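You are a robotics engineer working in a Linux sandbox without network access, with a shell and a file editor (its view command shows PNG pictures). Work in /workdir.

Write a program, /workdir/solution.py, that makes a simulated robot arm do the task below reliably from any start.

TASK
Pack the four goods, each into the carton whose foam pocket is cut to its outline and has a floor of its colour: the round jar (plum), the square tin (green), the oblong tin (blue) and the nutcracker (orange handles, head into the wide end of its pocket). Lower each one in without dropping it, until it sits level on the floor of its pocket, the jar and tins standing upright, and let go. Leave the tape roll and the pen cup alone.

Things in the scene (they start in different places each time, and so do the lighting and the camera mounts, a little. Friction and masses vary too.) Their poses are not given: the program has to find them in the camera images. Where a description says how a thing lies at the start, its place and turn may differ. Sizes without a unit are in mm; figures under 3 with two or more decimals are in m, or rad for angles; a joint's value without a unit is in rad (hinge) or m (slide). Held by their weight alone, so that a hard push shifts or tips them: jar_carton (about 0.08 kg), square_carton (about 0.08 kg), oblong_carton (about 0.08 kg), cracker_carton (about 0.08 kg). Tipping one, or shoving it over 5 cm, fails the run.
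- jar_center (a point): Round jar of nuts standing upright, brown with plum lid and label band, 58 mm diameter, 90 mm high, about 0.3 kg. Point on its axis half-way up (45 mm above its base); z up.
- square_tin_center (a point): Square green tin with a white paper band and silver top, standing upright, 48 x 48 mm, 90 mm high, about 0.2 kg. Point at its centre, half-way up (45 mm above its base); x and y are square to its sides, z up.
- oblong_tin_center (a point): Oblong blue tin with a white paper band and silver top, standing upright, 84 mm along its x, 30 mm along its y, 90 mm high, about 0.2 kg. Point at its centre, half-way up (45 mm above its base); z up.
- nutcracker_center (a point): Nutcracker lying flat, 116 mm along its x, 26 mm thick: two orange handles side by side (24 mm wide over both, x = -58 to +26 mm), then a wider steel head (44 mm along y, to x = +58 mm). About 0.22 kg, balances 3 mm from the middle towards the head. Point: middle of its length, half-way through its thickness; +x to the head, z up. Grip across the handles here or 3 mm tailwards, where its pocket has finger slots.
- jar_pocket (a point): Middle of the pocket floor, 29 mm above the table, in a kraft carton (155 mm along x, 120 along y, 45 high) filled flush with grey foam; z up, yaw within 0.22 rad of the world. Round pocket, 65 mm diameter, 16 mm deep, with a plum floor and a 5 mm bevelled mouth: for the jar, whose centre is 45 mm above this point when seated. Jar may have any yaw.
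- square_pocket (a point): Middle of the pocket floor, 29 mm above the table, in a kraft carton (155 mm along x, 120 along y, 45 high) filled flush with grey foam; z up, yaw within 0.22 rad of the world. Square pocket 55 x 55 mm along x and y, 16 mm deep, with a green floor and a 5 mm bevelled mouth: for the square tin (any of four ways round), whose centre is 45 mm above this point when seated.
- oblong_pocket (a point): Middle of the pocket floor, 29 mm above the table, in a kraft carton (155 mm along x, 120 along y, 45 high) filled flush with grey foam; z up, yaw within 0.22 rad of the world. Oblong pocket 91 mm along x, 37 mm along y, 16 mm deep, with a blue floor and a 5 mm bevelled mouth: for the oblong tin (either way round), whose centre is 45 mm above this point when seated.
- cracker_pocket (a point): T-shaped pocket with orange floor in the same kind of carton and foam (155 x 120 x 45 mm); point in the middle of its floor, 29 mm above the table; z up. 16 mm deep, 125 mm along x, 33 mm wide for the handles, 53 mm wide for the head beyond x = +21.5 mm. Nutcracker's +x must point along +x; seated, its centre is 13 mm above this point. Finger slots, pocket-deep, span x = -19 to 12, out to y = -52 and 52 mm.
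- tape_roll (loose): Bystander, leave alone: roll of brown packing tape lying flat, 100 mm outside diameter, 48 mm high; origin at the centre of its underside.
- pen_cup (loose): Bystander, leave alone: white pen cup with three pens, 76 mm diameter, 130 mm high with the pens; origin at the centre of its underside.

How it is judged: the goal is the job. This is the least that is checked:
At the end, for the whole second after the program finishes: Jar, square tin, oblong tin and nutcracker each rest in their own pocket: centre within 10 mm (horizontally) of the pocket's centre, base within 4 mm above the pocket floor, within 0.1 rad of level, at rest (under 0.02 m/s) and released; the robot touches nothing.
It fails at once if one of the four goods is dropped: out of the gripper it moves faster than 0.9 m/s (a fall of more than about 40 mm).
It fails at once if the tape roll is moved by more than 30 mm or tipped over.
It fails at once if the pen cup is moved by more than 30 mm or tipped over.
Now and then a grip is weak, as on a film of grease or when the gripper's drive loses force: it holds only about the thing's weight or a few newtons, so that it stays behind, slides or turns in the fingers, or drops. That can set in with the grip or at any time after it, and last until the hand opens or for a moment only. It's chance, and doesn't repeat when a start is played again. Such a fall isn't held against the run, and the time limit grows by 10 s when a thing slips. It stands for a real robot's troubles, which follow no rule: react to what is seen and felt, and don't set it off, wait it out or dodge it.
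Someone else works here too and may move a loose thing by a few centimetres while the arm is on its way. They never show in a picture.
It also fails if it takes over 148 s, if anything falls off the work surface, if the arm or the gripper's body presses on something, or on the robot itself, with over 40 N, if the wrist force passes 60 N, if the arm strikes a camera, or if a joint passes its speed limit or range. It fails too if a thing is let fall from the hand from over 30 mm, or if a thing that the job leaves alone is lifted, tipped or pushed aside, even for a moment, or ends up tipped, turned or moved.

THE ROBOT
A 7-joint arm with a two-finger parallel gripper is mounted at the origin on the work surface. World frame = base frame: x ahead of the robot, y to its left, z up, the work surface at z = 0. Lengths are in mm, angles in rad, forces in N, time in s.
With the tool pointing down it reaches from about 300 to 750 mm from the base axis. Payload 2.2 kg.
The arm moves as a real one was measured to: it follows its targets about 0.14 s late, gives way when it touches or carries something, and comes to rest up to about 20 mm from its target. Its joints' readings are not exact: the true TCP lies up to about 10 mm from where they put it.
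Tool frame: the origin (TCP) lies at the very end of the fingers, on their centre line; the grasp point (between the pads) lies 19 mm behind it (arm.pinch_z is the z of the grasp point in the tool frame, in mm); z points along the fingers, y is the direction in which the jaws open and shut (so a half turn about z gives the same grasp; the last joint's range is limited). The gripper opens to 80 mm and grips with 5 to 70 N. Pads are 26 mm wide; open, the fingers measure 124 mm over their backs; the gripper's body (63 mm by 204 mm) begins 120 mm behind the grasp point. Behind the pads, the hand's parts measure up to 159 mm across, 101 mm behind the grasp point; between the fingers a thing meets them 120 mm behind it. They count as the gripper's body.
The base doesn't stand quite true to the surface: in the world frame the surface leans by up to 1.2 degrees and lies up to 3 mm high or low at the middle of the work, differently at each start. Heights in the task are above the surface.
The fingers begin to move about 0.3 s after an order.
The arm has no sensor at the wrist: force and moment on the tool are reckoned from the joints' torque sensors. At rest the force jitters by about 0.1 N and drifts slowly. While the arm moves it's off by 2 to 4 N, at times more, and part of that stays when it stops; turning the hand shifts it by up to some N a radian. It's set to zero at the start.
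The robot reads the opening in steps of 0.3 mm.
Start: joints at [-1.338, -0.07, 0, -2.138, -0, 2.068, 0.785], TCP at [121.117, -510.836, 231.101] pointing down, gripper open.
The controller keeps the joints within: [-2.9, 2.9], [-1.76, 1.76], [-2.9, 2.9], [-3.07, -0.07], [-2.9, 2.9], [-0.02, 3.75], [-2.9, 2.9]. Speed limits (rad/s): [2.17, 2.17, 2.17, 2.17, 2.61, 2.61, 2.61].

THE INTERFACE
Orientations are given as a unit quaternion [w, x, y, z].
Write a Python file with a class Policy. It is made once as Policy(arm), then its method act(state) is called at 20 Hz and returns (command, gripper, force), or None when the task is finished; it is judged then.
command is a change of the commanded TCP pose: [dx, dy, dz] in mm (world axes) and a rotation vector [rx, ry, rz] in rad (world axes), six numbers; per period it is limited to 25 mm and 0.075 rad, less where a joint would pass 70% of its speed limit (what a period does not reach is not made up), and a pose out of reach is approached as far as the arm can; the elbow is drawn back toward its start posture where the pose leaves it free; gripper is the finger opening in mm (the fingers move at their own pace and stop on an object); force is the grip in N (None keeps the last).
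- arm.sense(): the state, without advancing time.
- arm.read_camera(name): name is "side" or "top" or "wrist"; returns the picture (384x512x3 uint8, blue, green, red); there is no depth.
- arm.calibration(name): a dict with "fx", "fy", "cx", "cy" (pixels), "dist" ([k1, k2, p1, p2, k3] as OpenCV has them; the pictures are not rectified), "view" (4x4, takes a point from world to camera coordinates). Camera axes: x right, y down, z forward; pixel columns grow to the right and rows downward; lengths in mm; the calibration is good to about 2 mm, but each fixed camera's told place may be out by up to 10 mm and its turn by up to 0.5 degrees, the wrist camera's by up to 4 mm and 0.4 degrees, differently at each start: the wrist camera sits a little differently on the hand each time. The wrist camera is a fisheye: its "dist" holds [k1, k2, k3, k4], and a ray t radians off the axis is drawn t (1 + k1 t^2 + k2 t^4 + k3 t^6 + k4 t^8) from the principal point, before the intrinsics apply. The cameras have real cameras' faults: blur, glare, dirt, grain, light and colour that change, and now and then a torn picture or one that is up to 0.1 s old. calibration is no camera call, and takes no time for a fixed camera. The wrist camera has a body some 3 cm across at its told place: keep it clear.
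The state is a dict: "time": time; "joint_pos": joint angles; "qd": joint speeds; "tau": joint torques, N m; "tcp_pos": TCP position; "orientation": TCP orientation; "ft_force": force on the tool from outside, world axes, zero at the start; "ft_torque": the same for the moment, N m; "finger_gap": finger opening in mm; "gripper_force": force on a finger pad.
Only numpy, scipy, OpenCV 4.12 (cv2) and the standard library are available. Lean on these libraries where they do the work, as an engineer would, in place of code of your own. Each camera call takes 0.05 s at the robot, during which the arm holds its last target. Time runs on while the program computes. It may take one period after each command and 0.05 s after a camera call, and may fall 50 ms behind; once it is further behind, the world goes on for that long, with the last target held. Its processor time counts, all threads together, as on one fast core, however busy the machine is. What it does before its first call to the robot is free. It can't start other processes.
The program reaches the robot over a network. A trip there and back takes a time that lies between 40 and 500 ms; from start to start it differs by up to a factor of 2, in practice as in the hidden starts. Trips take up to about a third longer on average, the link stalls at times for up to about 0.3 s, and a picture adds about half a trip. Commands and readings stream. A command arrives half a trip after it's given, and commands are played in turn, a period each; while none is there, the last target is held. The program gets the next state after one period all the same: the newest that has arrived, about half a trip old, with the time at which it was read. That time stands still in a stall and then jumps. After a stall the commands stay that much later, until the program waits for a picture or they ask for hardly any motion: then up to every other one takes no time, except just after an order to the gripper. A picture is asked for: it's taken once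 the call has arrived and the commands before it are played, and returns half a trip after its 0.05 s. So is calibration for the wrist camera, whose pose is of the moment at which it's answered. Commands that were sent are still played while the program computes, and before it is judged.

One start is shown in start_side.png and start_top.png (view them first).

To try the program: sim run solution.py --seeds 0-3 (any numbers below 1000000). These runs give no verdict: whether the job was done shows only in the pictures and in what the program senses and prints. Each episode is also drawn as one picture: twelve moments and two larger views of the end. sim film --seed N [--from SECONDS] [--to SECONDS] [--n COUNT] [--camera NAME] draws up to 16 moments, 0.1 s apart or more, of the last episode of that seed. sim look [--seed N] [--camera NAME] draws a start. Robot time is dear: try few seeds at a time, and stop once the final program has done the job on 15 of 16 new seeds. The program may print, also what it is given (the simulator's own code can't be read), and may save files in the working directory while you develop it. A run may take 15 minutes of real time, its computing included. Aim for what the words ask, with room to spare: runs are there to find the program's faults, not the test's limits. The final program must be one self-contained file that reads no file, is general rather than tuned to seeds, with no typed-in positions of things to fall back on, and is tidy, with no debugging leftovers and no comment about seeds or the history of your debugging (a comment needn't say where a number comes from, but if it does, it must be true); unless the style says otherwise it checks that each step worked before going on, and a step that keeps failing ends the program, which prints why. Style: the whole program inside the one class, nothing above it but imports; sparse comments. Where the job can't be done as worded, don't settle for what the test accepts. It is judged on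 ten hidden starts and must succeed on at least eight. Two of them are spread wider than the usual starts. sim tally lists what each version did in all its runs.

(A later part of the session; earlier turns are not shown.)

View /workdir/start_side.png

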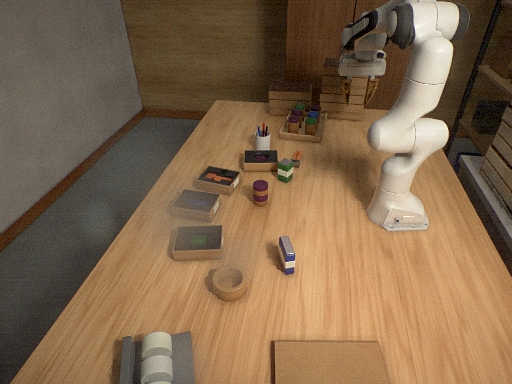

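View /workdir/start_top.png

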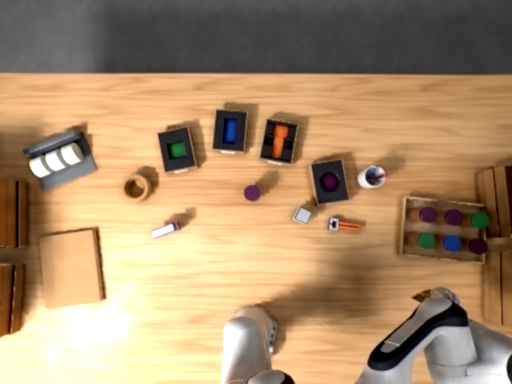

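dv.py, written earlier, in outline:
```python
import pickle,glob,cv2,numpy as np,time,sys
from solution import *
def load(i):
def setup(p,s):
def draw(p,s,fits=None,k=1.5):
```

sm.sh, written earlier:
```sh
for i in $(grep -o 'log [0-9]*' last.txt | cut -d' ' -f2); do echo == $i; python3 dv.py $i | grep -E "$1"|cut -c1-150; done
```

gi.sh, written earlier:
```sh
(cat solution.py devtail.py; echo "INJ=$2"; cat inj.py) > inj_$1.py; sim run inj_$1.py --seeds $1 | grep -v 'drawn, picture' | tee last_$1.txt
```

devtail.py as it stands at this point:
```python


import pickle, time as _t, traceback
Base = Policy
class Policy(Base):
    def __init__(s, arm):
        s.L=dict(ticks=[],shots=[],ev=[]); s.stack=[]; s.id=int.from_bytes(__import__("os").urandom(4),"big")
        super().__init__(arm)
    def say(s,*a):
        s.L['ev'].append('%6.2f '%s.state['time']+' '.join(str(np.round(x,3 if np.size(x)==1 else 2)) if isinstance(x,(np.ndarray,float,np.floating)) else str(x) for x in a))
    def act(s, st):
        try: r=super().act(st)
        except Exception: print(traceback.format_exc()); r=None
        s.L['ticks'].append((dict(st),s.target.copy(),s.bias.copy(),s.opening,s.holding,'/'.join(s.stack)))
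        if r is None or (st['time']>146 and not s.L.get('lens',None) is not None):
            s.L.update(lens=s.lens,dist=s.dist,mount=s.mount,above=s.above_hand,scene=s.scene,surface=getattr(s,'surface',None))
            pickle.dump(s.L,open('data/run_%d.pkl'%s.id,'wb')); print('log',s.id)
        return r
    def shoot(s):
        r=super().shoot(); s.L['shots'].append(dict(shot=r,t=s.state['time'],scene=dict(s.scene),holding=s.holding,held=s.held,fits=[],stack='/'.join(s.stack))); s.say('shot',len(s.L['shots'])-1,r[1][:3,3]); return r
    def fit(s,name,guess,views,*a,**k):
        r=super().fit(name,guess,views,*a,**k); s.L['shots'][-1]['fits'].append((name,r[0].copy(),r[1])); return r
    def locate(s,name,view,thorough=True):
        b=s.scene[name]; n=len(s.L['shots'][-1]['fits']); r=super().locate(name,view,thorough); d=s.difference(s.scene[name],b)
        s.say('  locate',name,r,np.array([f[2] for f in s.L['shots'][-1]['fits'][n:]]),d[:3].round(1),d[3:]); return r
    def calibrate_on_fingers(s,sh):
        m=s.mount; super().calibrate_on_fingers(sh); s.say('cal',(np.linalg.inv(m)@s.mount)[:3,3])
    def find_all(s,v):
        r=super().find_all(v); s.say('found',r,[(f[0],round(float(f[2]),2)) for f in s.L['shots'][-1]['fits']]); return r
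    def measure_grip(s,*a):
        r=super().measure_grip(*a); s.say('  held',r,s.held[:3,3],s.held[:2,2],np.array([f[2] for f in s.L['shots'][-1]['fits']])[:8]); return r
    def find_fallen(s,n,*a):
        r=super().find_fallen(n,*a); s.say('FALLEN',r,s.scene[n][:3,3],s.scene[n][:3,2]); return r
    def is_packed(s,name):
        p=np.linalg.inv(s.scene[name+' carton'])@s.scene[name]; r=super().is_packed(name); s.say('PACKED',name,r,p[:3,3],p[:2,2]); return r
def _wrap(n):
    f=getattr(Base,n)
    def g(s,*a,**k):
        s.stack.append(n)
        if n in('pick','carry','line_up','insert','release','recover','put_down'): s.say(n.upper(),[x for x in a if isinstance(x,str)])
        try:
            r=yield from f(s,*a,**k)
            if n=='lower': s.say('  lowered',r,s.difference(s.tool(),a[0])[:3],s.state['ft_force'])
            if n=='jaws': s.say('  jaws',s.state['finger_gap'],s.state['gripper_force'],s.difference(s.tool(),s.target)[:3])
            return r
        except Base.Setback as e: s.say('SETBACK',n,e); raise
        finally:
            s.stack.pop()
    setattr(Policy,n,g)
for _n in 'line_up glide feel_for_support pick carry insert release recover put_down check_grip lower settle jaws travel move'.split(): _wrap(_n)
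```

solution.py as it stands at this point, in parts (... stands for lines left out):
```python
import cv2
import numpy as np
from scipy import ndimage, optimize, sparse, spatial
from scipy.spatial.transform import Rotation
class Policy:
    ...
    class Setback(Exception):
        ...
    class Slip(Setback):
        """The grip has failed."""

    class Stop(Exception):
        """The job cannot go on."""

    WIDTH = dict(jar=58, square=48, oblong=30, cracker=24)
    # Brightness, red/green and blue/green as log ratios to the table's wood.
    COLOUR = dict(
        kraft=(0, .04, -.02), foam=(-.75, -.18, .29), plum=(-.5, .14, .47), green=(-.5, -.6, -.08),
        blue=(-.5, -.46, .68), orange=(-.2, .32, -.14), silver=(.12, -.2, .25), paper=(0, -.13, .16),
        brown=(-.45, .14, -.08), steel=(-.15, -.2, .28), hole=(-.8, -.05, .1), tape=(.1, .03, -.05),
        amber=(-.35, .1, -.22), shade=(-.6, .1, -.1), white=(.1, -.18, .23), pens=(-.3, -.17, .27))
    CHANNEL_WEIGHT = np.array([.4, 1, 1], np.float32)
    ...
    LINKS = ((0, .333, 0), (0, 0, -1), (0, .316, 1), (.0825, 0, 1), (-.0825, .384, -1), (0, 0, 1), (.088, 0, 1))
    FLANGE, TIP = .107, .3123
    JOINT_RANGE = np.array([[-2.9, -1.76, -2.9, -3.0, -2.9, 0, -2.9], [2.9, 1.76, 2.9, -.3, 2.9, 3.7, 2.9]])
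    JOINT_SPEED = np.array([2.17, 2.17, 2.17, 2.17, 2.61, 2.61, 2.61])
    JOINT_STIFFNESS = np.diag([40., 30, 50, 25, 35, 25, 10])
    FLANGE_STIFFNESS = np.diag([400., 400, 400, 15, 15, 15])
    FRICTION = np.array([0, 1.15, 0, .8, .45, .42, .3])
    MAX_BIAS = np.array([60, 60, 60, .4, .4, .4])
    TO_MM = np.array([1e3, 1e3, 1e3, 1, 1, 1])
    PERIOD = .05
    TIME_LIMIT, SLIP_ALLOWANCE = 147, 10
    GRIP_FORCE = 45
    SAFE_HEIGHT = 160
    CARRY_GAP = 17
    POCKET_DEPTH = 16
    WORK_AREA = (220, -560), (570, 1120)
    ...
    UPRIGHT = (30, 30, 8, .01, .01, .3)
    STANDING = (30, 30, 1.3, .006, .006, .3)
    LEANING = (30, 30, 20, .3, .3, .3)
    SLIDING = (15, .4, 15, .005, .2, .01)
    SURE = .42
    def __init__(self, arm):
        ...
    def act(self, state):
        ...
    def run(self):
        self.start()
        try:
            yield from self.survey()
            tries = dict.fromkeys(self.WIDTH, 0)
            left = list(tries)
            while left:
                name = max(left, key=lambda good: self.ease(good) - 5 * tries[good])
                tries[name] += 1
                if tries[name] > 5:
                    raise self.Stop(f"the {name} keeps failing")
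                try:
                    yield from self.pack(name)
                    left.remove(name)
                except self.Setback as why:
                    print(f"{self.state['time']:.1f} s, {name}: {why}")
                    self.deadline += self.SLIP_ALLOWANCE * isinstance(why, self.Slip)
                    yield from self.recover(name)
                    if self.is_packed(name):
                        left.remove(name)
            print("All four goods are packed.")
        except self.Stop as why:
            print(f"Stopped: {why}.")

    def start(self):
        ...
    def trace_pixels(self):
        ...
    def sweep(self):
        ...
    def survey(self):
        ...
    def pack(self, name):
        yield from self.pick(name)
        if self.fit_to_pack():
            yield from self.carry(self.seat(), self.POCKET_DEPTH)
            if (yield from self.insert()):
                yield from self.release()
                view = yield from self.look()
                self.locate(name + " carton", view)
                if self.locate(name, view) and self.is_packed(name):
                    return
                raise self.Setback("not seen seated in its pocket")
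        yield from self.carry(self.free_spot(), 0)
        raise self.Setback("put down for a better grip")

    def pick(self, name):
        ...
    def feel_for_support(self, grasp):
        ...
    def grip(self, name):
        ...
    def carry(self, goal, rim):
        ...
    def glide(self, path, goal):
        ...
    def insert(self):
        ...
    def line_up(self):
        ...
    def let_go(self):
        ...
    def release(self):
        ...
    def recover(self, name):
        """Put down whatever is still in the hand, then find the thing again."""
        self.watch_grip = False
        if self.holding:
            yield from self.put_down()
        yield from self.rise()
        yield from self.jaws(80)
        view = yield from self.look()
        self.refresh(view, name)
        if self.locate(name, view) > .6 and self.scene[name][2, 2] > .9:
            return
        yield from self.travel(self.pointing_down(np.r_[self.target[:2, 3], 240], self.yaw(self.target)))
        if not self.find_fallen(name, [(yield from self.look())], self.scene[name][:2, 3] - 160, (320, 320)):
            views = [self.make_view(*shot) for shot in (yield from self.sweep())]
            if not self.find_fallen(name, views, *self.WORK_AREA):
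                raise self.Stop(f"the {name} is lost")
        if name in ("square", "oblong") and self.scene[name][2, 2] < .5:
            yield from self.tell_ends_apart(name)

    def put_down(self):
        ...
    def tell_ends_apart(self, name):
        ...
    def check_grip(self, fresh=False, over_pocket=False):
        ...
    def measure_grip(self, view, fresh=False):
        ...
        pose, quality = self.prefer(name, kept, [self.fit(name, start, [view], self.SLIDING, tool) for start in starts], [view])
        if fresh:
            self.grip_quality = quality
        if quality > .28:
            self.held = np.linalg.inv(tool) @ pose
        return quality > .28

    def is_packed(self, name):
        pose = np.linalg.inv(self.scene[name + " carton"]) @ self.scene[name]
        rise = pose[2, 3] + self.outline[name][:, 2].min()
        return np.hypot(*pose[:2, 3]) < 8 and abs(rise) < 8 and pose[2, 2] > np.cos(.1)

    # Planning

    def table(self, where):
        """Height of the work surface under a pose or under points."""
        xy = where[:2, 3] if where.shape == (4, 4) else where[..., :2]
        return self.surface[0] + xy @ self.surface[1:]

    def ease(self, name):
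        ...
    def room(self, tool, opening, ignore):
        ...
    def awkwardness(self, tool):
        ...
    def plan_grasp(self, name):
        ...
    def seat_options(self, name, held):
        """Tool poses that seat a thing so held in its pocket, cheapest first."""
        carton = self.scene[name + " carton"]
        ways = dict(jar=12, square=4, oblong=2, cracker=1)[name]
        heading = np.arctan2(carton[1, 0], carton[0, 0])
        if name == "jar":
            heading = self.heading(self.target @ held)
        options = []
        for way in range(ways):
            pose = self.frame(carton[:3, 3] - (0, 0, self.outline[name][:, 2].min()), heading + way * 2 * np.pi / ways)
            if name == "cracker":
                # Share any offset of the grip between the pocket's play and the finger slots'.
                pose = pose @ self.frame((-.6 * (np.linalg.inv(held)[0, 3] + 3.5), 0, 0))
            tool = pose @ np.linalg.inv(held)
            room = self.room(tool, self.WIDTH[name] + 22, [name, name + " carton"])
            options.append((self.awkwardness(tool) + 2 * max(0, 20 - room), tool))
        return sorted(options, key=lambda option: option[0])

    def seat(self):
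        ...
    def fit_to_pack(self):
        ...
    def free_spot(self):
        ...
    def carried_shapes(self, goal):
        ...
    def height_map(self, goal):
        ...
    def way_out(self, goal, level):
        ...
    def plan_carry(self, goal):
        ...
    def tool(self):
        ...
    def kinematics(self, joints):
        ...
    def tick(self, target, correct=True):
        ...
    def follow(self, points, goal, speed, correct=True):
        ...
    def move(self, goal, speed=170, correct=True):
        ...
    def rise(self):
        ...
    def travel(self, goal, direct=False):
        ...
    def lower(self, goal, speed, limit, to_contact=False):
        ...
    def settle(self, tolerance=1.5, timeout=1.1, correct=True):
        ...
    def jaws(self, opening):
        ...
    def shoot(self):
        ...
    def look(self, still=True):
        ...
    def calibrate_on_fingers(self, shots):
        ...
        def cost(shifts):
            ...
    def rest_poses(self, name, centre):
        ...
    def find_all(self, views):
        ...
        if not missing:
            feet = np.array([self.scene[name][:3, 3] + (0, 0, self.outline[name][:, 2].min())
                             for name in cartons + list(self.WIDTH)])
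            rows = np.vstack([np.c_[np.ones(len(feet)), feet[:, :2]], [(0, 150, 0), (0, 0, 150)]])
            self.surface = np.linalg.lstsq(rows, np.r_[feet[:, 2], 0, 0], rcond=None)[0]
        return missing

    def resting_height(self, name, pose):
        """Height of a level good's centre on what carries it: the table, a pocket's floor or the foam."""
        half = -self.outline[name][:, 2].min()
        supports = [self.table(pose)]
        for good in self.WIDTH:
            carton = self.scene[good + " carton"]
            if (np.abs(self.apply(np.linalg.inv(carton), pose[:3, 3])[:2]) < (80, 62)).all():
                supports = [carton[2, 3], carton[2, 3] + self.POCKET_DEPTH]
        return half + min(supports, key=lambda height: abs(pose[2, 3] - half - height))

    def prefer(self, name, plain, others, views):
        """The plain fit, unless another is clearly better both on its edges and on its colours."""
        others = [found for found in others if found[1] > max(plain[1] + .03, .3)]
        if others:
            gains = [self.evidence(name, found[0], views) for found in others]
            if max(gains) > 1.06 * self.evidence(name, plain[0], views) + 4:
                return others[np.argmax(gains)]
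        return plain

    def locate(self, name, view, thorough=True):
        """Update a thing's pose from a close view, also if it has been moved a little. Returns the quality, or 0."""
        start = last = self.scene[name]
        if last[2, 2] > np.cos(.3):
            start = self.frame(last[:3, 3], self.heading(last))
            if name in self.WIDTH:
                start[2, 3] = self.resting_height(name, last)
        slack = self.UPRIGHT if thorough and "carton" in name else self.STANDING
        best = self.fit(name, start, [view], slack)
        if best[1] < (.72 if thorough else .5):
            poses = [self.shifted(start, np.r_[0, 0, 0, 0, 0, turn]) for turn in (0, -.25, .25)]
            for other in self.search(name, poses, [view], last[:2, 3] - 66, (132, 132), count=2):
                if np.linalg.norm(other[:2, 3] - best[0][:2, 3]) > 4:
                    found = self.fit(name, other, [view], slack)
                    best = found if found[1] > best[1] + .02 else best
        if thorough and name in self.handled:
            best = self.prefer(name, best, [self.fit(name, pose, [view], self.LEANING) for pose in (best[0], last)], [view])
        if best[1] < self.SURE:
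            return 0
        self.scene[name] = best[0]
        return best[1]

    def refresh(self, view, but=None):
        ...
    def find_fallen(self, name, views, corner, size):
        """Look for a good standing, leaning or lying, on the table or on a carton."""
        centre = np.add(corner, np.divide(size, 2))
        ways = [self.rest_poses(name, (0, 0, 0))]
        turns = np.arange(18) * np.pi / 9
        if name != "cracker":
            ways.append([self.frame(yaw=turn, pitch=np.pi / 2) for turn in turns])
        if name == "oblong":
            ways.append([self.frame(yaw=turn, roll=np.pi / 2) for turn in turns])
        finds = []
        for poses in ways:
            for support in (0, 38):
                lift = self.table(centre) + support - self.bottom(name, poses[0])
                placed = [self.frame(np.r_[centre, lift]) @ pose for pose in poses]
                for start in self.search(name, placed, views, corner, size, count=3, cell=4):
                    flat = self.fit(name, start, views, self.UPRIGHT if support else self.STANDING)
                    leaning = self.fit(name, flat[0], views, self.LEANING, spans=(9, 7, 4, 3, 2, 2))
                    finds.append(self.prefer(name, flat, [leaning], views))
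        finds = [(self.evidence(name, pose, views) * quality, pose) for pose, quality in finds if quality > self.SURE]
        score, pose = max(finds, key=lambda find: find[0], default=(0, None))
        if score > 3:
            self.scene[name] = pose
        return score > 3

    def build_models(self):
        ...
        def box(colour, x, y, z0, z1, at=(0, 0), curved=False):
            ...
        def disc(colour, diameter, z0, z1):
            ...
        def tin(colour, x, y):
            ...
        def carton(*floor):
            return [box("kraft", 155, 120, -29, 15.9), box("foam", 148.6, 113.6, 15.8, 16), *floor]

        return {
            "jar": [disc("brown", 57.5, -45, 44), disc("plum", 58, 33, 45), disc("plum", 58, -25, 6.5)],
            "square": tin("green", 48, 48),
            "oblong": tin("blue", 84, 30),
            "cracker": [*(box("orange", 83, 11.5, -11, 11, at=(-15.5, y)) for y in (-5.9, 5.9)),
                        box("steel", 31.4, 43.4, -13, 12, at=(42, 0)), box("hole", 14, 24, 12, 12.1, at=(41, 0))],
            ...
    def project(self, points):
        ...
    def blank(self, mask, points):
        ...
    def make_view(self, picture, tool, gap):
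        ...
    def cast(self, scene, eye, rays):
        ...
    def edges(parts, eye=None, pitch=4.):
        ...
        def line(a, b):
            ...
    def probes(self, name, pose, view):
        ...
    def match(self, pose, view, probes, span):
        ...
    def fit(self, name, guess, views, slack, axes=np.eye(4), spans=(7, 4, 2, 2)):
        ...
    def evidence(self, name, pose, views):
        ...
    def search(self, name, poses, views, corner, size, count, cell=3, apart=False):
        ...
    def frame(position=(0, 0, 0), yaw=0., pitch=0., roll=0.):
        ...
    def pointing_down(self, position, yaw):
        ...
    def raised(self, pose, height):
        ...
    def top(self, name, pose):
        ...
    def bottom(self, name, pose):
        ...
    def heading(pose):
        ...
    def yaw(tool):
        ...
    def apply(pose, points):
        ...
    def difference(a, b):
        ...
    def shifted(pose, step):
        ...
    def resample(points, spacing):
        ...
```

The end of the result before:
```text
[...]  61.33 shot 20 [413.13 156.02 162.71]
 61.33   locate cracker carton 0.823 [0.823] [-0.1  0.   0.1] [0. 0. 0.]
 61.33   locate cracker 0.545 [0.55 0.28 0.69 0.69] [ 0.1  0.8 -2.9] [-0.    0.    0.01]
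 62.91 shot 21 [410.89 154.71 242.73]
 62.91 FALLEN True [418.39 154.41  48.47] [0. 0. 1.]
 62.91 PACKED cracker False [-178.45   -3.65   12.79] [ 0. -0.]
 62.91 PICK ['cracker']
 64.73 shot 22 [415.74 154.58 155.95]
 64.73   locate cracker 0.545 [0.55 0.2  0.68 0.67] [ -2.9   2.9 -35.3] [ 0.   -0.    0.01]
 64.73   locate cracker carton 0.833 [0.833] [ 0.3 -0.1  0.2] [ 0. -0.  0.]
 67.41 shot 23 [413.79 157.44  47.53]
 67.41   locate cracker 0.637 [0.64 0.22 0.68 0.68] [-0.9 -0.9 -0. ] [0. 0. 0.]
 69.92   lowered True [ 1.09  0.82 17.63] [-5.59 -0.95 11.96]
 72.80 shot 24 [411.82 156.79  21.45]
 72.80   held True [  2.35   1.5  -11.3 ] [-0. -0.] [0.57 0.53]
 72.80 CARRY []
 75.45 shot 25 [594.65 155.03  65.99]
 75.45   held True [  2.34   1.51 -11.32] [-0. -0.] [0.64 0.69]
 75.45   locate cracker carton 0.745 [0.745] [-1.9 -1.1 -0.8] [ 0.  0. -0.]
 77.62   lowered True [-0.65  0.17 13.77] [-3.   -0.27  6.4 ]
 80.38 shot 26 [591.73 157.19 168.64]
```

```bash
cd /workdir; python3 dv.py 3964781218 | awk '$1>79&&$1<96' | cut -c1-140; python3 - <<'E'
from dv import *
p,L=load(3964781218); ims=[]
for i in (8,10,11,12,15,16,25,26,28):
    s=L['shots'][i]; ims.append(draw(p,s,k=3.5)[450:1100,480:1120])
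sheet(ims,3)
E
```

View /workdir/m.png

```text
 80.38 shot 26 [591.73 157.19 168.64]
 80.38   locate cracker carton 0.855 [0.855] [ 0.6  1.  -2.7] [ 0. -0. -0.]
 80.38   locate cracker 0.76 [0.7  0.1  0.76 0.76] [2.8 2.3 7.6] [ 0.01 -0.02 -0.04]
 80.38 PACKED cracker False [ 0.87  1.51 22.05] [-0.02 -0.01]
 80.38 RECOVER ['cracker']
 81.20   jaws 76.725 0.0 [-0.53  2.04  6.07]
 81.47 shot 27 [591.65 156.94 168.13]
 81.47   locate cracker carton 0.85 [0.85] [-0.2 -0.1 -0.6] [-0.  0.  0.]
 81.47   locate square carton 0.855 [0.855] [-3.1 -1.  -1. ] [-0.    0.   -0.01]
 81.47   locate jar carton 0.882 [0.882] [-2.4  0.6 -0.4] [ 0.  0. -0.]
 81.47   locate jar 0.709 [0.709] [-0.1  0.2 -0. ] [-0.    0.    0.33]
 81.47   locate oblong 0.798 [0.798] [-4.6  1.1  0.5] [0.   0.   0.01]
 81.47   locate square 0 [0.09 0.33 0.24] [0. 0. 0.] [0. 0. 0.]
 81.47   locate cracker 0.698 [0.7  0.13 0.73 0.71] [ 0.1 -1.2  6.2] [-0.01  0.02  0.  ]
 81.47 PACKED cracker False [ 1.09  0.5  28.85] [0. 0.]
 81.47 PICK ['cracker']
 82.48 shot 28 [592.86 155.85 162.7 ]
 82.48   locate cracker 0.656 [0.66 0.24 0.7  0.72] [ 0.6 -0.2  0.1] [-0. -0.  0.]
 82.48   locate cracker carton 0.841 [0.841] [ 0.3  0.  -0.3] [-0.  0. -0.]
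 82.48   locate square carton 0.853 [0.853] [ 0.4  1.  -0.9] [ 0. -0.  0.]
 82.48   locate jar carton 0.881 [0.881] [ 0.5 -0.3  0.1] [-0. -0. -0.]
 82.48   locate jar 0.72 [0.72] [ 0.3 -0.4 -0. ] [-0.   -0.    0.36]
 82.48   locate oblong 0.784 [0.784] [ 0.2 -0.3 -0. ] [ 0. -0.  0.]
 82.48   locate square 0.471 [0.47 0.42 0.2 ] [-1.6  1.2 -0.1] [-0.    0.   -0.01]
 84.35 shot 29 [595.15 154.53  93.19]
 84.35   locate cracker 0.635 [0.64 0.14 0.75 0.76] [-0.2 -0.9 -0.6] [0. 0. 0.]
 87.01   lowered False [-1.01 -0.46  3.82] [-4.15 -0.08  5.94]
 88.60   jaws 19.8 44.991 [0.66 0.31 1.62]
 89.48 shot 30 [596.57 153.81  63.66]
 89.48   held True [  1.66   2.86 -10.58] [0. 0.] [0.59 0.69]
 89.48 CARRY []
 90.01 INSERT []
 90.01 LINE_UP []
 90.91 shot 31 [593.86 156.83  64.58]
 90.91   held True [  1.67   2.89 -10.57] [0. 0.] [0.55 0.67]
 90.91   locate cracker carton 0.715 [0.71 0.44] [-0.8 -0.7  3.8] [0. 0. 0.]
 92.46   lowered True [-0.92 -0.4  24.27] [-4.25  0.67  5.45]
 93.02 LINE_UP []
 93.98 shot 32 [591.95 156.37  66.02]
 93.98   held True [  1.68   2.92 -10.56] [0. 0.] [0.56 0.68]
 93.98   locate cracker carton 0.725 [0.725] [ 0.1 -0.1 -0.1] [-0. -0. -0.]
 95.52   lowered True [-0.9  -0.3  24.37] [-3.42 -1.18  6.24]
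```

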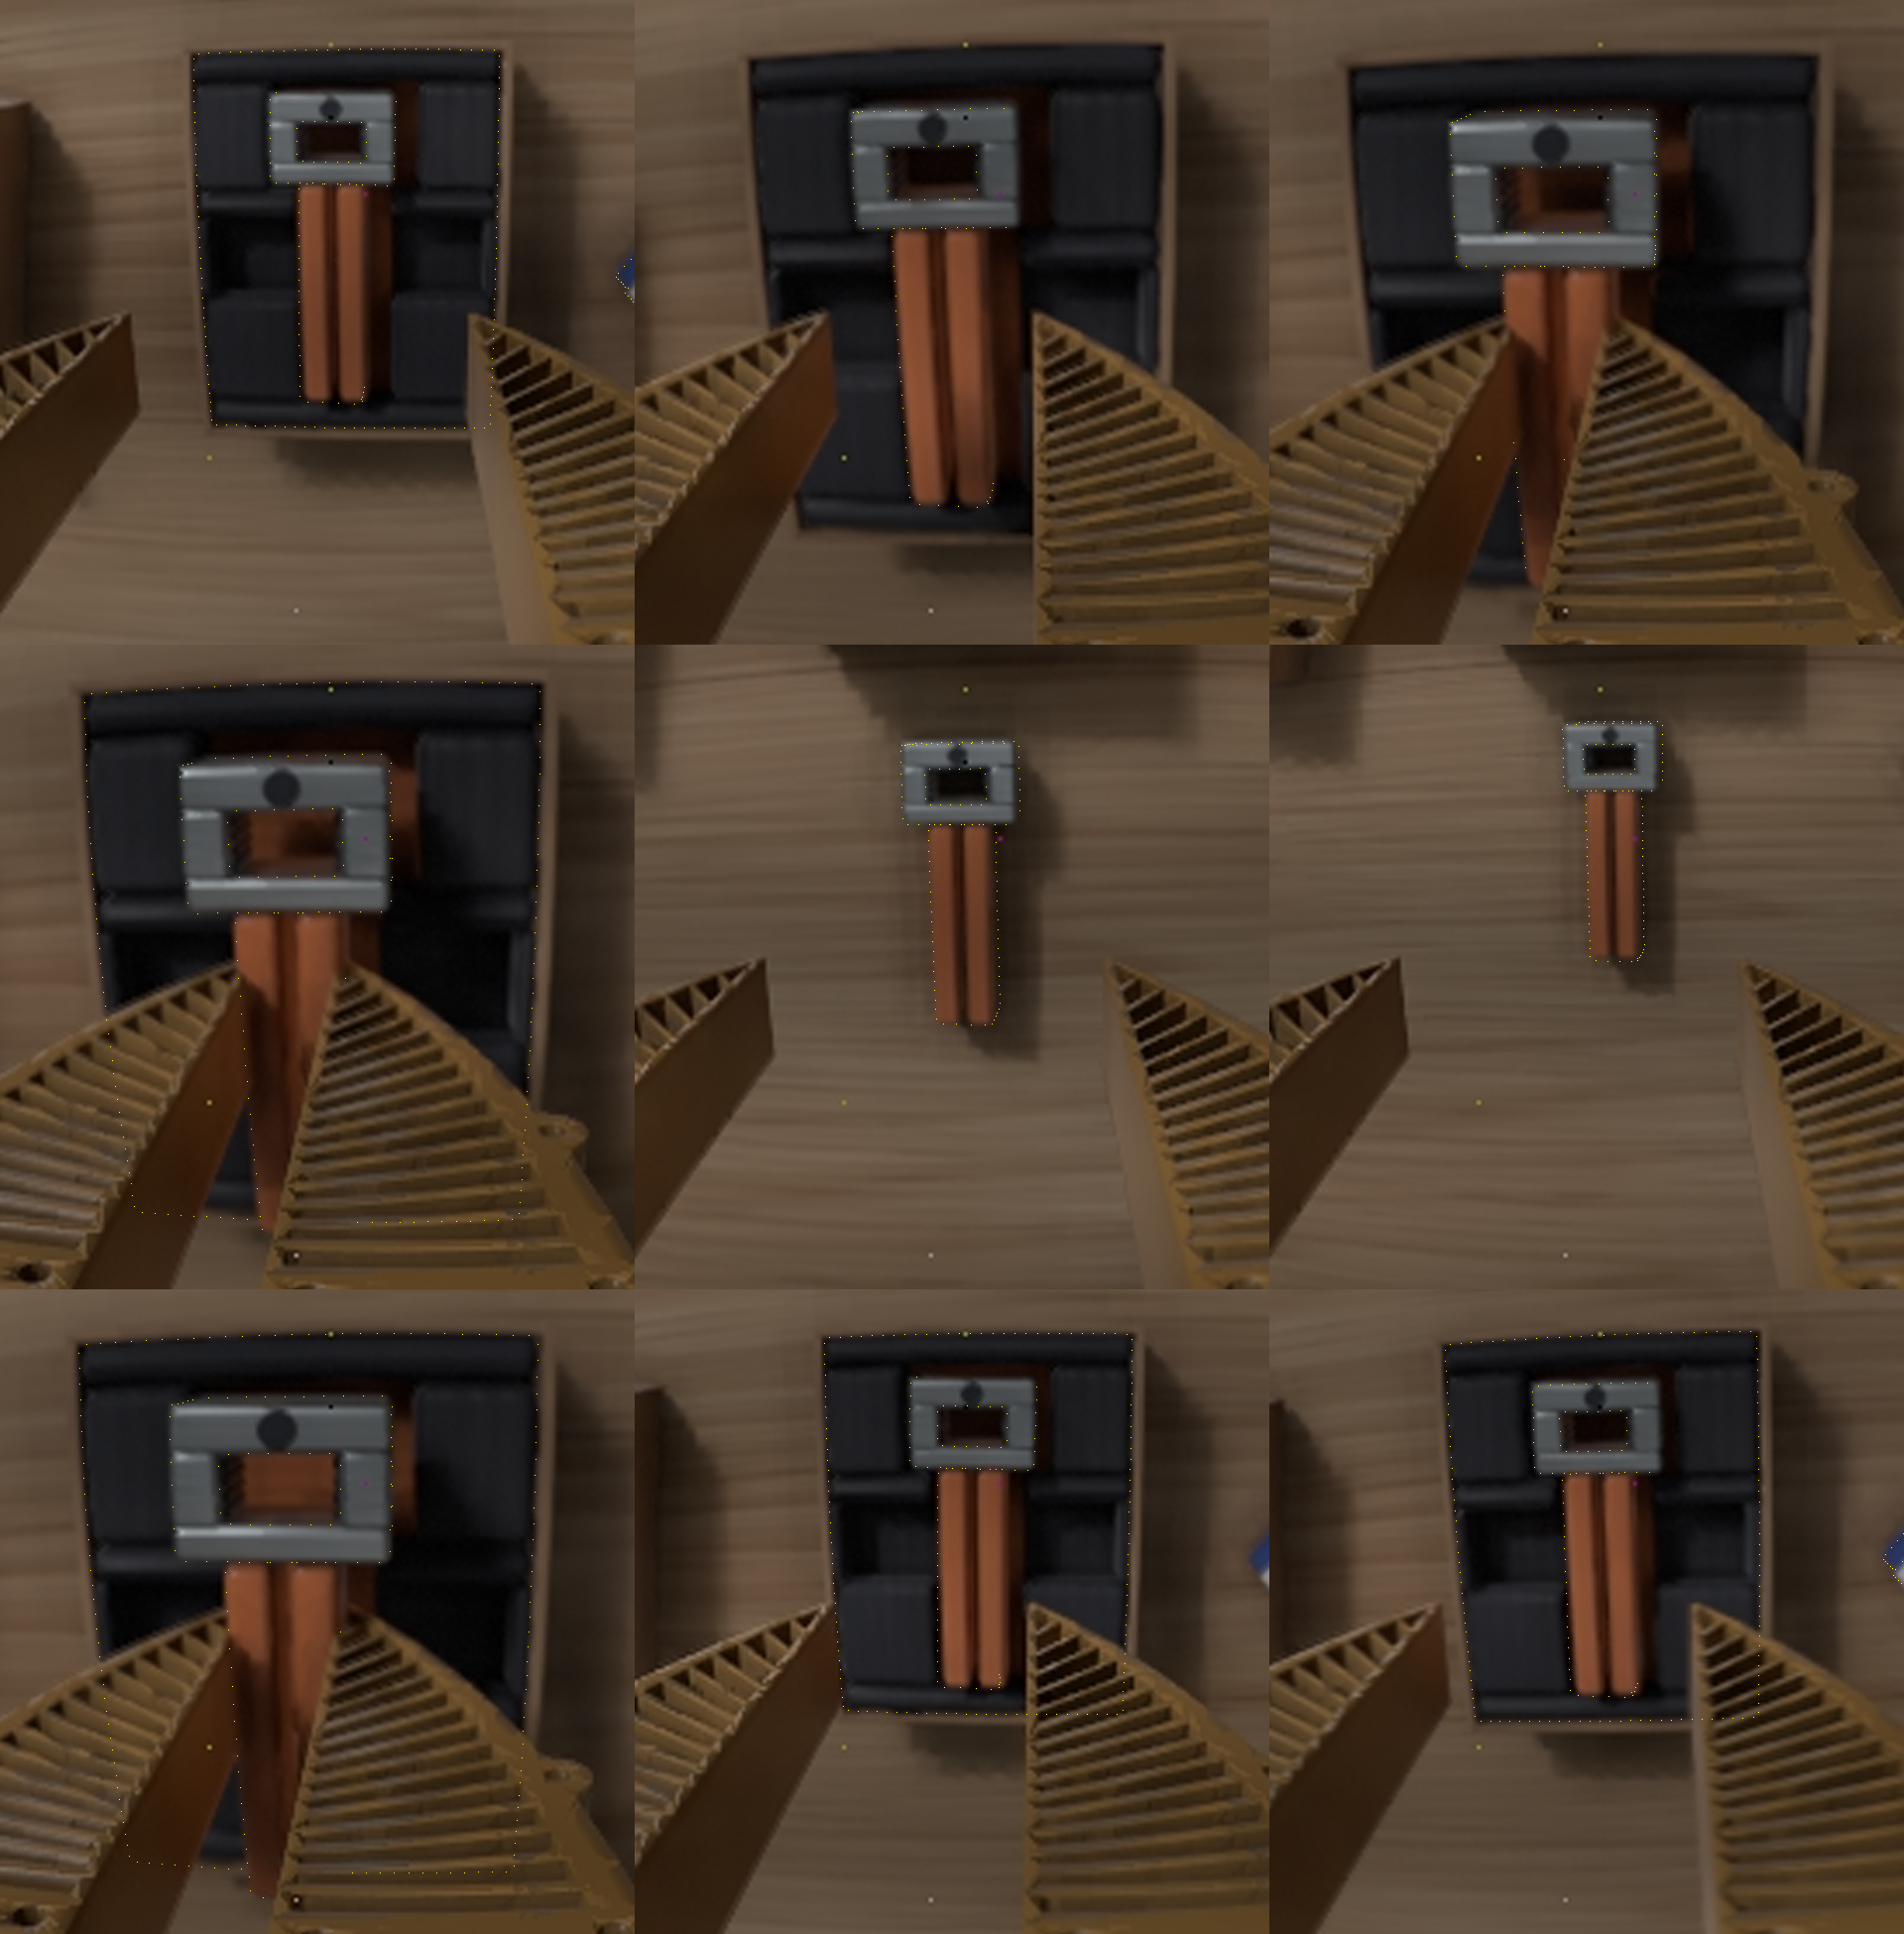

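```bash
cd /workdir; python3 - <<'E'
s=open('solution.py').read()
def rep(a,b):
    global s
    assert s.count(a)==1,(s.count(a),a)
    s=s.replace(a,b)
def between(a,b,new):
    global s
    i=s.index(a); j=s.index(b,i); s=s[:i]+new+s[j:]
between('''    def resting_height''','''    def prefer''','''    def pocket_offset(self, name, pose):
        """How far a good is from its pocket's middle, and how far turned from a way it fits in."""
        local = np.linalg.inv(self.scene[name + " carton"]) @ pose
        period = 2 * np.pi / self.WAYS_ROUND[name]
        return np.hypot(*local[:2, 3]), abs((self.heading(local) + period / 2) % period - period / 2) * (name != "jar")

    def support(self, name, pose):
        """Height of what a level good stands on there: the table, the foam or its pocket's floor."""
        distance, turn = self.pocket_offset(name, pose)
        if distance < 16 and turn < .2:
            return self.scene[name + " carton"][2, 3]
        for carton in (self.scene[good + " carton"] for good in self.WIDTH):
            if (np.abs(self.apply(np.linalg.inv(carton), pose[:3, 3])[:2]) < (80, 62)).all():
                return carton[2, 3] + self.POCKET_DEPTH
        return self.table(pose)

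''')
rep("start[2, 3] = self.resting_height(name, last)","start[2, 3] += self.support(name, last) - self.bottom(name, start)")
rep('''        ways = dict(jar=12, square=4, oblong=2, cracker=1)[name]
''','''        ways = self.WAYS_ROUND[name]
''')
rep('''    # Brightness,''','''    WAYS_ROUND = dict(jar=12, square=4, oblong=2, cracker=1)
    # Brightness,''')
rep('''            best = self.prefer(name, best, [self.fit(name, pose, [view], self.LEANING) for pose in (best[0], last)], [view])
''','''            best = self.or_leaning(name, best, (best[0], last), [view])
''')
rep('''    def locate(self''','''    def or_leaning(self, name, flat, starts, views):
        """A fit at rest on a face, unless the thing is clearly seen to lean."""
        fits = [self.fit(name, start, views, self.LEANING, spans=(9, 7, 4, 3, 2, 2)) for start in starts]
        return self.prefer(name, flat, [f for f in fits if np.hypot(*self.difference(f[0], flat[0])[3:5]) > .12], views)

    def locate(self''')
between('''                    flat = self.fit(name, start, views''','''        finds = [(self.ev''','''                    above = self.support(name, start) - self.table(start)
                    if abs(above - support) < 20:
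                        flat = self.fit(name, self.raised(start, self.support(name, start) - self.bottom(name, start)),
                                        views, self.STANDING)
                        finds.append(self.or_leaning(name, flat, [flat[0]], views))
''')
between('''    def is_packed''','''    # Planning''','''    def is_packed(self, name, tolerance):
        """A level good that is this near its pocket's middle can only be resting on the floor."""
        distance, turn = self.pocket_offset(name, self.scene[name])
        return distance < tolerance and turn < .15 and self.scene[name][2, 2] > np.cos(.1)

''')
rep("if self.is_packed(name):\n                        left","if self.is_packed(name, 6):\n                        left")
rep("and self.is_packed(name):","and self.is_packed(name, 8):")
rep('''self.locate(name, view) > .6 and''','''self.locate(name, view) > (.5 if name == "cracker" else .6) and''')
open('solution.py','w').write(s)
s=open('devtail.py').read()
s=s.replace("def is_packed(s,name):","def is_packed(s,name,t):").replace("is_packed(name);","is_packed(name,t);")
open('devtail.py','w').write(s)
E
cat > opt2.py <<'E'
from dv import *
from multiprocessing import Pool
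cv2.setNumThreads(1); n='cracker'; items=[]
for i in sys.argv[1:]:
    p,L=load(i)
    for s in L['shots'][3:]:
        f=[x for x in s['fits'] if x[0]==n]
        if not f or s['holding'] or s['stack'] not in('pick',''): continue
        T,q=f[0][1:]
        if q<.4 or np.linalg.norm(T[:2,3]-s['shot'][1][:2,3])>40: continue
        v=setup(p,s); T=p.frame(T[:3,3],p.heading(T)); T[2,3]=p.support(n,T)+13; items.append((p,s,v,T,i))
def parts(D):
    b=lambda c,x,y,z0,z1,at:(False,np.array([*at,(z0+z1)/2]),np.array([x,y,z1-z0])/2,Policy.CHANNEL_WEIGHT*Policy.COLOUR[c])
    return [*(b('orange',84-D['hl'],D['hw'],-D['hb'],D['hh'],(-16+D['hl']/2,y)) for y in (-D['hy'],D['hy'])),b('steel',32-D['sx'],44-D['sy'],-13,D['sh'],(42,0)),b('hole',D['ox'],D['oy'],D['sh'],D['sh']+.1,(D['oc'],0))]
def run(D,show=False):
    Q=[];Z=[]
    for p,s,v,T,i in items:
        p.parts[n]=parts(D); p.scene=dict(s['scene']);p.holding=None
        P,q=p.fit(n,T,[v],(20,20,.2,.006,.006,.1)); Q.append(q)
        if show: Z.append(p.fit(n,P,[v],(20,20,20,.006,.006,.1))[0][2,3]-P[2,3])
    if show: print(np.round(Z),np.mean(Z),np.std(Z),np.mean(Q))
    return np.mean(Q)
D=dict(hl=1,hw=11.5,hb=11,hh=11,hy=5.9,sx=.6,sy=.6,sh=12,ox=14,oy=24,oc=41); run(D,True)
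with Pool(4) as pool:
  for it in range(2):
    for k in D:
        vals=D[k]+(2 if k in('hh','hb','sh','ox','oy') else .8)/(1+it)*np.array([-1.5,-.75,0,.75,1.5])
        D[k]=round(float(vals[np.argmax(pool.map(run,[{**D,k:v} for v in vals]))]),2)
print(D);run(D,True)
E
OMP_NUM_THREADS=1 python3 opt2.py 216718339 216718347 216718340 216898915634 217231185393 4270506313 3964781218 216184098 216184217 216184092 216184105
```

```text
[12.  8.  6.  6.  5.  3.  8.  4.  1.  8.  6.  5.  7. -1. 11.  5.  6. -2.  9.  6.  4. 12.  5.  8.  6. 13.  1. 16.  1.  6.  7.  6.  1.  2. -1.  9.  7. -1. -1.  0.  5.  4.  2.  5.] 5.219675426969127 3.9988055944411176 0.6670096063531858
{'hl': -0.8, 'hw': 12.7, 'hb': 11.75, 'hh': 11.0, 'hy': 5.9, 'sx': -0.3, 'sy': -1.2, 'sh': 12.0, 'ox': 14.0, 'oy': 24.0, 'oc': 40.7}
[ 2.  0.  2. -1.  1. -3.  0.  1. -4. -1. -0.  2.  3. -1. -1. -0.  0. -6. -1. -1. -0.  2. -1.  3.  2.  4. -1.  6. -2.  1.  3.  2. -5. -2. -5.  1.  1. -4. -6. -3.  0. -4. -3.  3.] -0.35304931815327784 2.685940369179109 0.6895511421170369
```

```bash
cd /workdir; python3 - <<'E'
s=open('solution.py').read()
s=s.replace('box("orange", 83, 11.5, -11, 11, at=(-15.5, y))','box("orange", 84.6, 12.6, -12, 11, at=(-16.3, y))').replace('box("steel", 31.4, 43.4,','box("steel", 32.3, 45,')
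open('solution.py','w').write(s)
E
bash gi.sh 12 "[('drop','cracker','carry/move',1,8),('drop','oblong','carry/glide',12,3)]" & sleep 1; bash gi.sh 13 "[('drop','square','carry/move',1,8),('drop','jar','carry/move',1,8)]"; wait; cat last_12.txt last_13.txt > last.txt; bash sm.sh 'held|lowered|PACKED|SETB|locate.* 0 |FALL|INJ|PICK|CARRY|PUT'
```

```text
seed 13: ran (88.03 s, 4.8 s of it while the program computed)
  peaks (forces smoothed over 0.04 s; joint_speed as a share of its limit): {'wrist_N': 12.68, 'joint_speed': 0.63}; upsets: ['jar was moved 32 mm at 8.8 s']
  printed:
    22.2 s, square: the grip has gone weak
    40.3 s, jar: the grip has gone weak
    All four goods are packed.
    log 1957285415
1 run
seed 12: ran (125.43 s, 8.09 s of it while the program computed)
  peaks (forces smoothed over 0.04 s; joint_speed as a share of its limit): {'wrist_N': 16.41, 'joint_speed': 0.68}
  printed:
    20.9 s, cracker: the grip has gone weak
    34.0 s, oblong: the grip has gone weak
    61.8 s, oblong: put down for a better grip
    All four goods are packed.
    log 1574667572
1 run
== 1574667572
  6.94 PICK ['cracker']
 14.55   lowered True [ 0.26 -0.53 18.17] [-5.82 -3.84 12.27]
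 17.02   held True [ 2.93  1.29 -8.87] [-0.  0.] [0.64 0.63]
 17.02 CARRY []
 18.61   held True [ 2.92  1.3  -8.87] [-0.  0.] [0.62 0.64]
 20.48 INJECT
 20.88 SETBACK settle the grip has gone weak
 20.88 SETBACK line_up the grip has gone weak
 20.88 SETBACK insert the grip has gone weak
 20.88 PUT_DOWN []
 21.26   held True [-2.35  1.14 20.94] [-0.06 -0.  ] [0.31 0.41 0.7  0.76 0.77 0.77 0.3  0.22]
 24.39   locate square 0 [0.08 0.31 0.17] [0. 0. 0.] [0. 0. 0.]
 24.39 PACKED cracker True [-0.85  3.46 13.08] [0. 0.]
 24.39 PICK ['oblong']
 29.66   lowered False [ 0.17 -0.61 25.52] [-0.93  0.18  1.05]
 32.20   held True [ -0.18   0.48 -11.52] [ 0. -0.] [0.61 0.67]
 32.20 CARRY []
 33.55 INJECT
 34.05 SETBACK glide the grip has gone weak
 34.05 SETBACK carry the grip has gone weak
 34.05 PUT_DOWN []
 34.54   held True [-4.6   0.37 20.01] [-0.55  0.  ] [0.13 0.26 0.31 0.19 0.21 0.31 0.33 0.43]
 37.38   lowered True [-1.72  5.45 43.76] [-4.21  2.87 16.44]
 42.51 FALLEN True [ 515.27 -164.18   45.  ] [-0.92 -0.4  -0.  ]
 47.28 PACKED oblong False [-94.02 122.93  12.14] [-0.92 -0.38]
 47.28 PICK ['oblong']
 54.15   lowered False [-0.89  0.33  7.91] [-0.47  0.49  1.73]
 56.27   held True [  2.96   0.02 -10.84] [-0.88  0.02] [0.42 0.42]
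 56.27 CARRY []
 61.75 PUT_DOWN []
 62.12   held True [-0.56  0.04 -7.59] [-0.84  0.02] [0.21 0.21 0.24 0.26 0.31 0.32 0.12 0.25]
 63.72   lowered True [ 1.15 -1.03 13.67] [-2.37 -0.12  7.83]
 66.86   locate jar carton 0 [0.34 0.22 0.25] [0. 0. 0.] [0. 0. 0.]
 66.86   locate cracker 0 [0.17 0.13 0.29] [0. 0. 0.] [0. 0. 0.]
 69.24 FALLEN True [ 382.28 -319.48   46.31] [ 0. -0.  1.]
 69.24 PACKED oblong False [-239.46  -25.83   11.79] [ 0. -0.]
 69.24 PICK ['oblong']
 74.78   lowered False [-0.53  0.31  9.19] [-2.23  2.05  1.68]
 77.13   held True [  0.35   0.55 -11.28] [-0.  0.] [0.6  0.54]
 77.13 CARRY []
 80.00   held True [  0.35   0.56 -11.29] [-0.  0.] [0.56 0.65]
 83.60   held True [  0.34   0.55 -11.3 ] [-0.  0.] [0.64 0.69]
 85.58   lowered True [ 0.02 -0.45 10.91] [-3.88  0.97  4.87]
 88.06 PACKED oblong True [-0.7  -0.23 44.82] [0. 0.]
 88.06 PICK ['jar']
 94.13   lowered False [-0.14  1.19  9.65] [-1.5  -0.3   0.71]
 96.21   held True [  0.51   0.98 -11.8 ] [-0.  0.] [0.61 0.58]
 96.21 CARRY []
 98.08   held True [  0.5    0.99 -11.82] [-0.  0.] [0.59 0.59]
100.98   held True [  0.49   1.   -11.84] [-0.  0.] [0.65 0.66]
103.00   lowered True [-0.1  -0.81 11.86] [-1.86  0.8   2.17]
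105.59 PACKED jar True [ 0.43 -1.82 45.44] [0.01 0.  ]
105.59 PICK ['square']
111.19   lowered False [-0.43  1.7   8.91] [ 0.58 -1.52  0.39]
113.29   held True [  0.1    1.1  -11.95] [-0.  0.] [0.68 0.7 ]
113.29 CARRY []
116.47   held True [  0.11   1.12 -11.94] [-0.  0.] [0.68 0.7 ]
119.31   held True [  0.08   1.18 -11.92] [-0.  0.] [0.69 0.7 ]
121.42   lowered True [ 0.02  0.05 13.82] [-1.32 -0.48  7.02]
123.98 PACKED square True [-0.53  1.03 45.03] [-0.  0.]
== 1957285415
  6.96 PICK ['square']
 14.44   lowered False [-0.61  0.37 24.08] [ 5.04 -0.26 -0.3 ]
 17.08   held True [  0.53  -0.03 -12.22] [-0.  0.] [0.69 0.72]
 17.08 CARRY []
 19.55   held True [ 5.100e-01 -1.000e-02 -1.223e+01] [-0.  0.] [0.69 0.71]
 21.51 INJECT
 22.18 SETBACK settle the grip has gone weak
 22.18 SETBACK line_up the grip has gone weak
 22.18 SETBACK insert the grip has gone weak
 22.18 PUT_DOWN []
 22.73   held True [-2.810e+00  2.000e-02  2.213e+01] [-0.06  0.  ] [0.29 0.22 0.34 0.44 0.44 0.4  0.35 0.18]
 24.37   lowered True [ 3.17  0.63 39.54] [ 2.03 -0.9  12.19]
 27.56 PACKED square True [ 3.05 -0.92 45.02] [0. 0.]
 27.56 PICK ['jar']
 33.77   lowered False [-0.74  0.56  9.32] [5.72 0.57 2.89]
 35.86   held True [  0.21  -0.17 -12.8 ] [-0. -0.] [0.64 0.66]
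 35.86 CARRY []
 37.62   held True [  0.2   -0.17 -12.81] [-0. -0.] [0.62 0.63]
 39.71 INJECT
 40.26 SETBACK settle the grip has gone weak
 40.26 SETBACK line_up the grip has gone weak
 40.26 SETBACK insert the grip has gone weak
 40.26 PUT_DOWN []
 40.79   held True [-6.52  0.03 22.61] [0.09 0.  ] [0.18 0.28 0.74 0.7  0.76 0.37 0.23 0.12]
 42.70   lowered True [ 2.33  0.73 36.93] [ 3.86 -0.48 10.67]
 45.19 PACKED jar True [ 0.34 -2.95 43.71] [0. 0.]
 45.19 PICK ['cracker']
 52.31   lowered True [ 0.15  0.5  23.56] [1.76 2.27 8.74]
 54.75   held True [ 3.92  0.12 -5.21] [-0.  0.] [0.67 0.67]
 54.75 CARRY []
 60.33   held True [ 3.9   0.1  -5.22] [-0.  0.] [0.49 0.55]
 61.46   held True [ 3.9   0.08 -5.23] [-0.  0.] [0.72 0.77]
 63.53   lowered False [-0.12  0.38 10.99] [ 1.25 -0.19  5.1 ]
 66.58 PACKED cracker True [ 1.01 -0.72 13.19] [0. 0.]
 66.58 PICK ['oblong']
 73.28   lowered False [-0.1  -0.36  9.81] [3.72 0.19 1.49]
 75.43   held True [ -0.97  -0.14 -12.56] [-0.  0.] [0.59 0.66]
 75.43 CARRY []
 78.46   held True [ -0.96  -0.15 -12.57] [-0.  0.] [0.55 0.63]
 81.96   held True [ -0.96  -0.1  -12.57] [-0.  0.] [0.63 0.7 ]
 84.04   lowered True [ 0.15  0.19 11.62] [ 0.02 -1.79  6.42]
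 86.58 PACKED oblong True [ 1.13 -1.07 45.1 ] [0. 0.]
```

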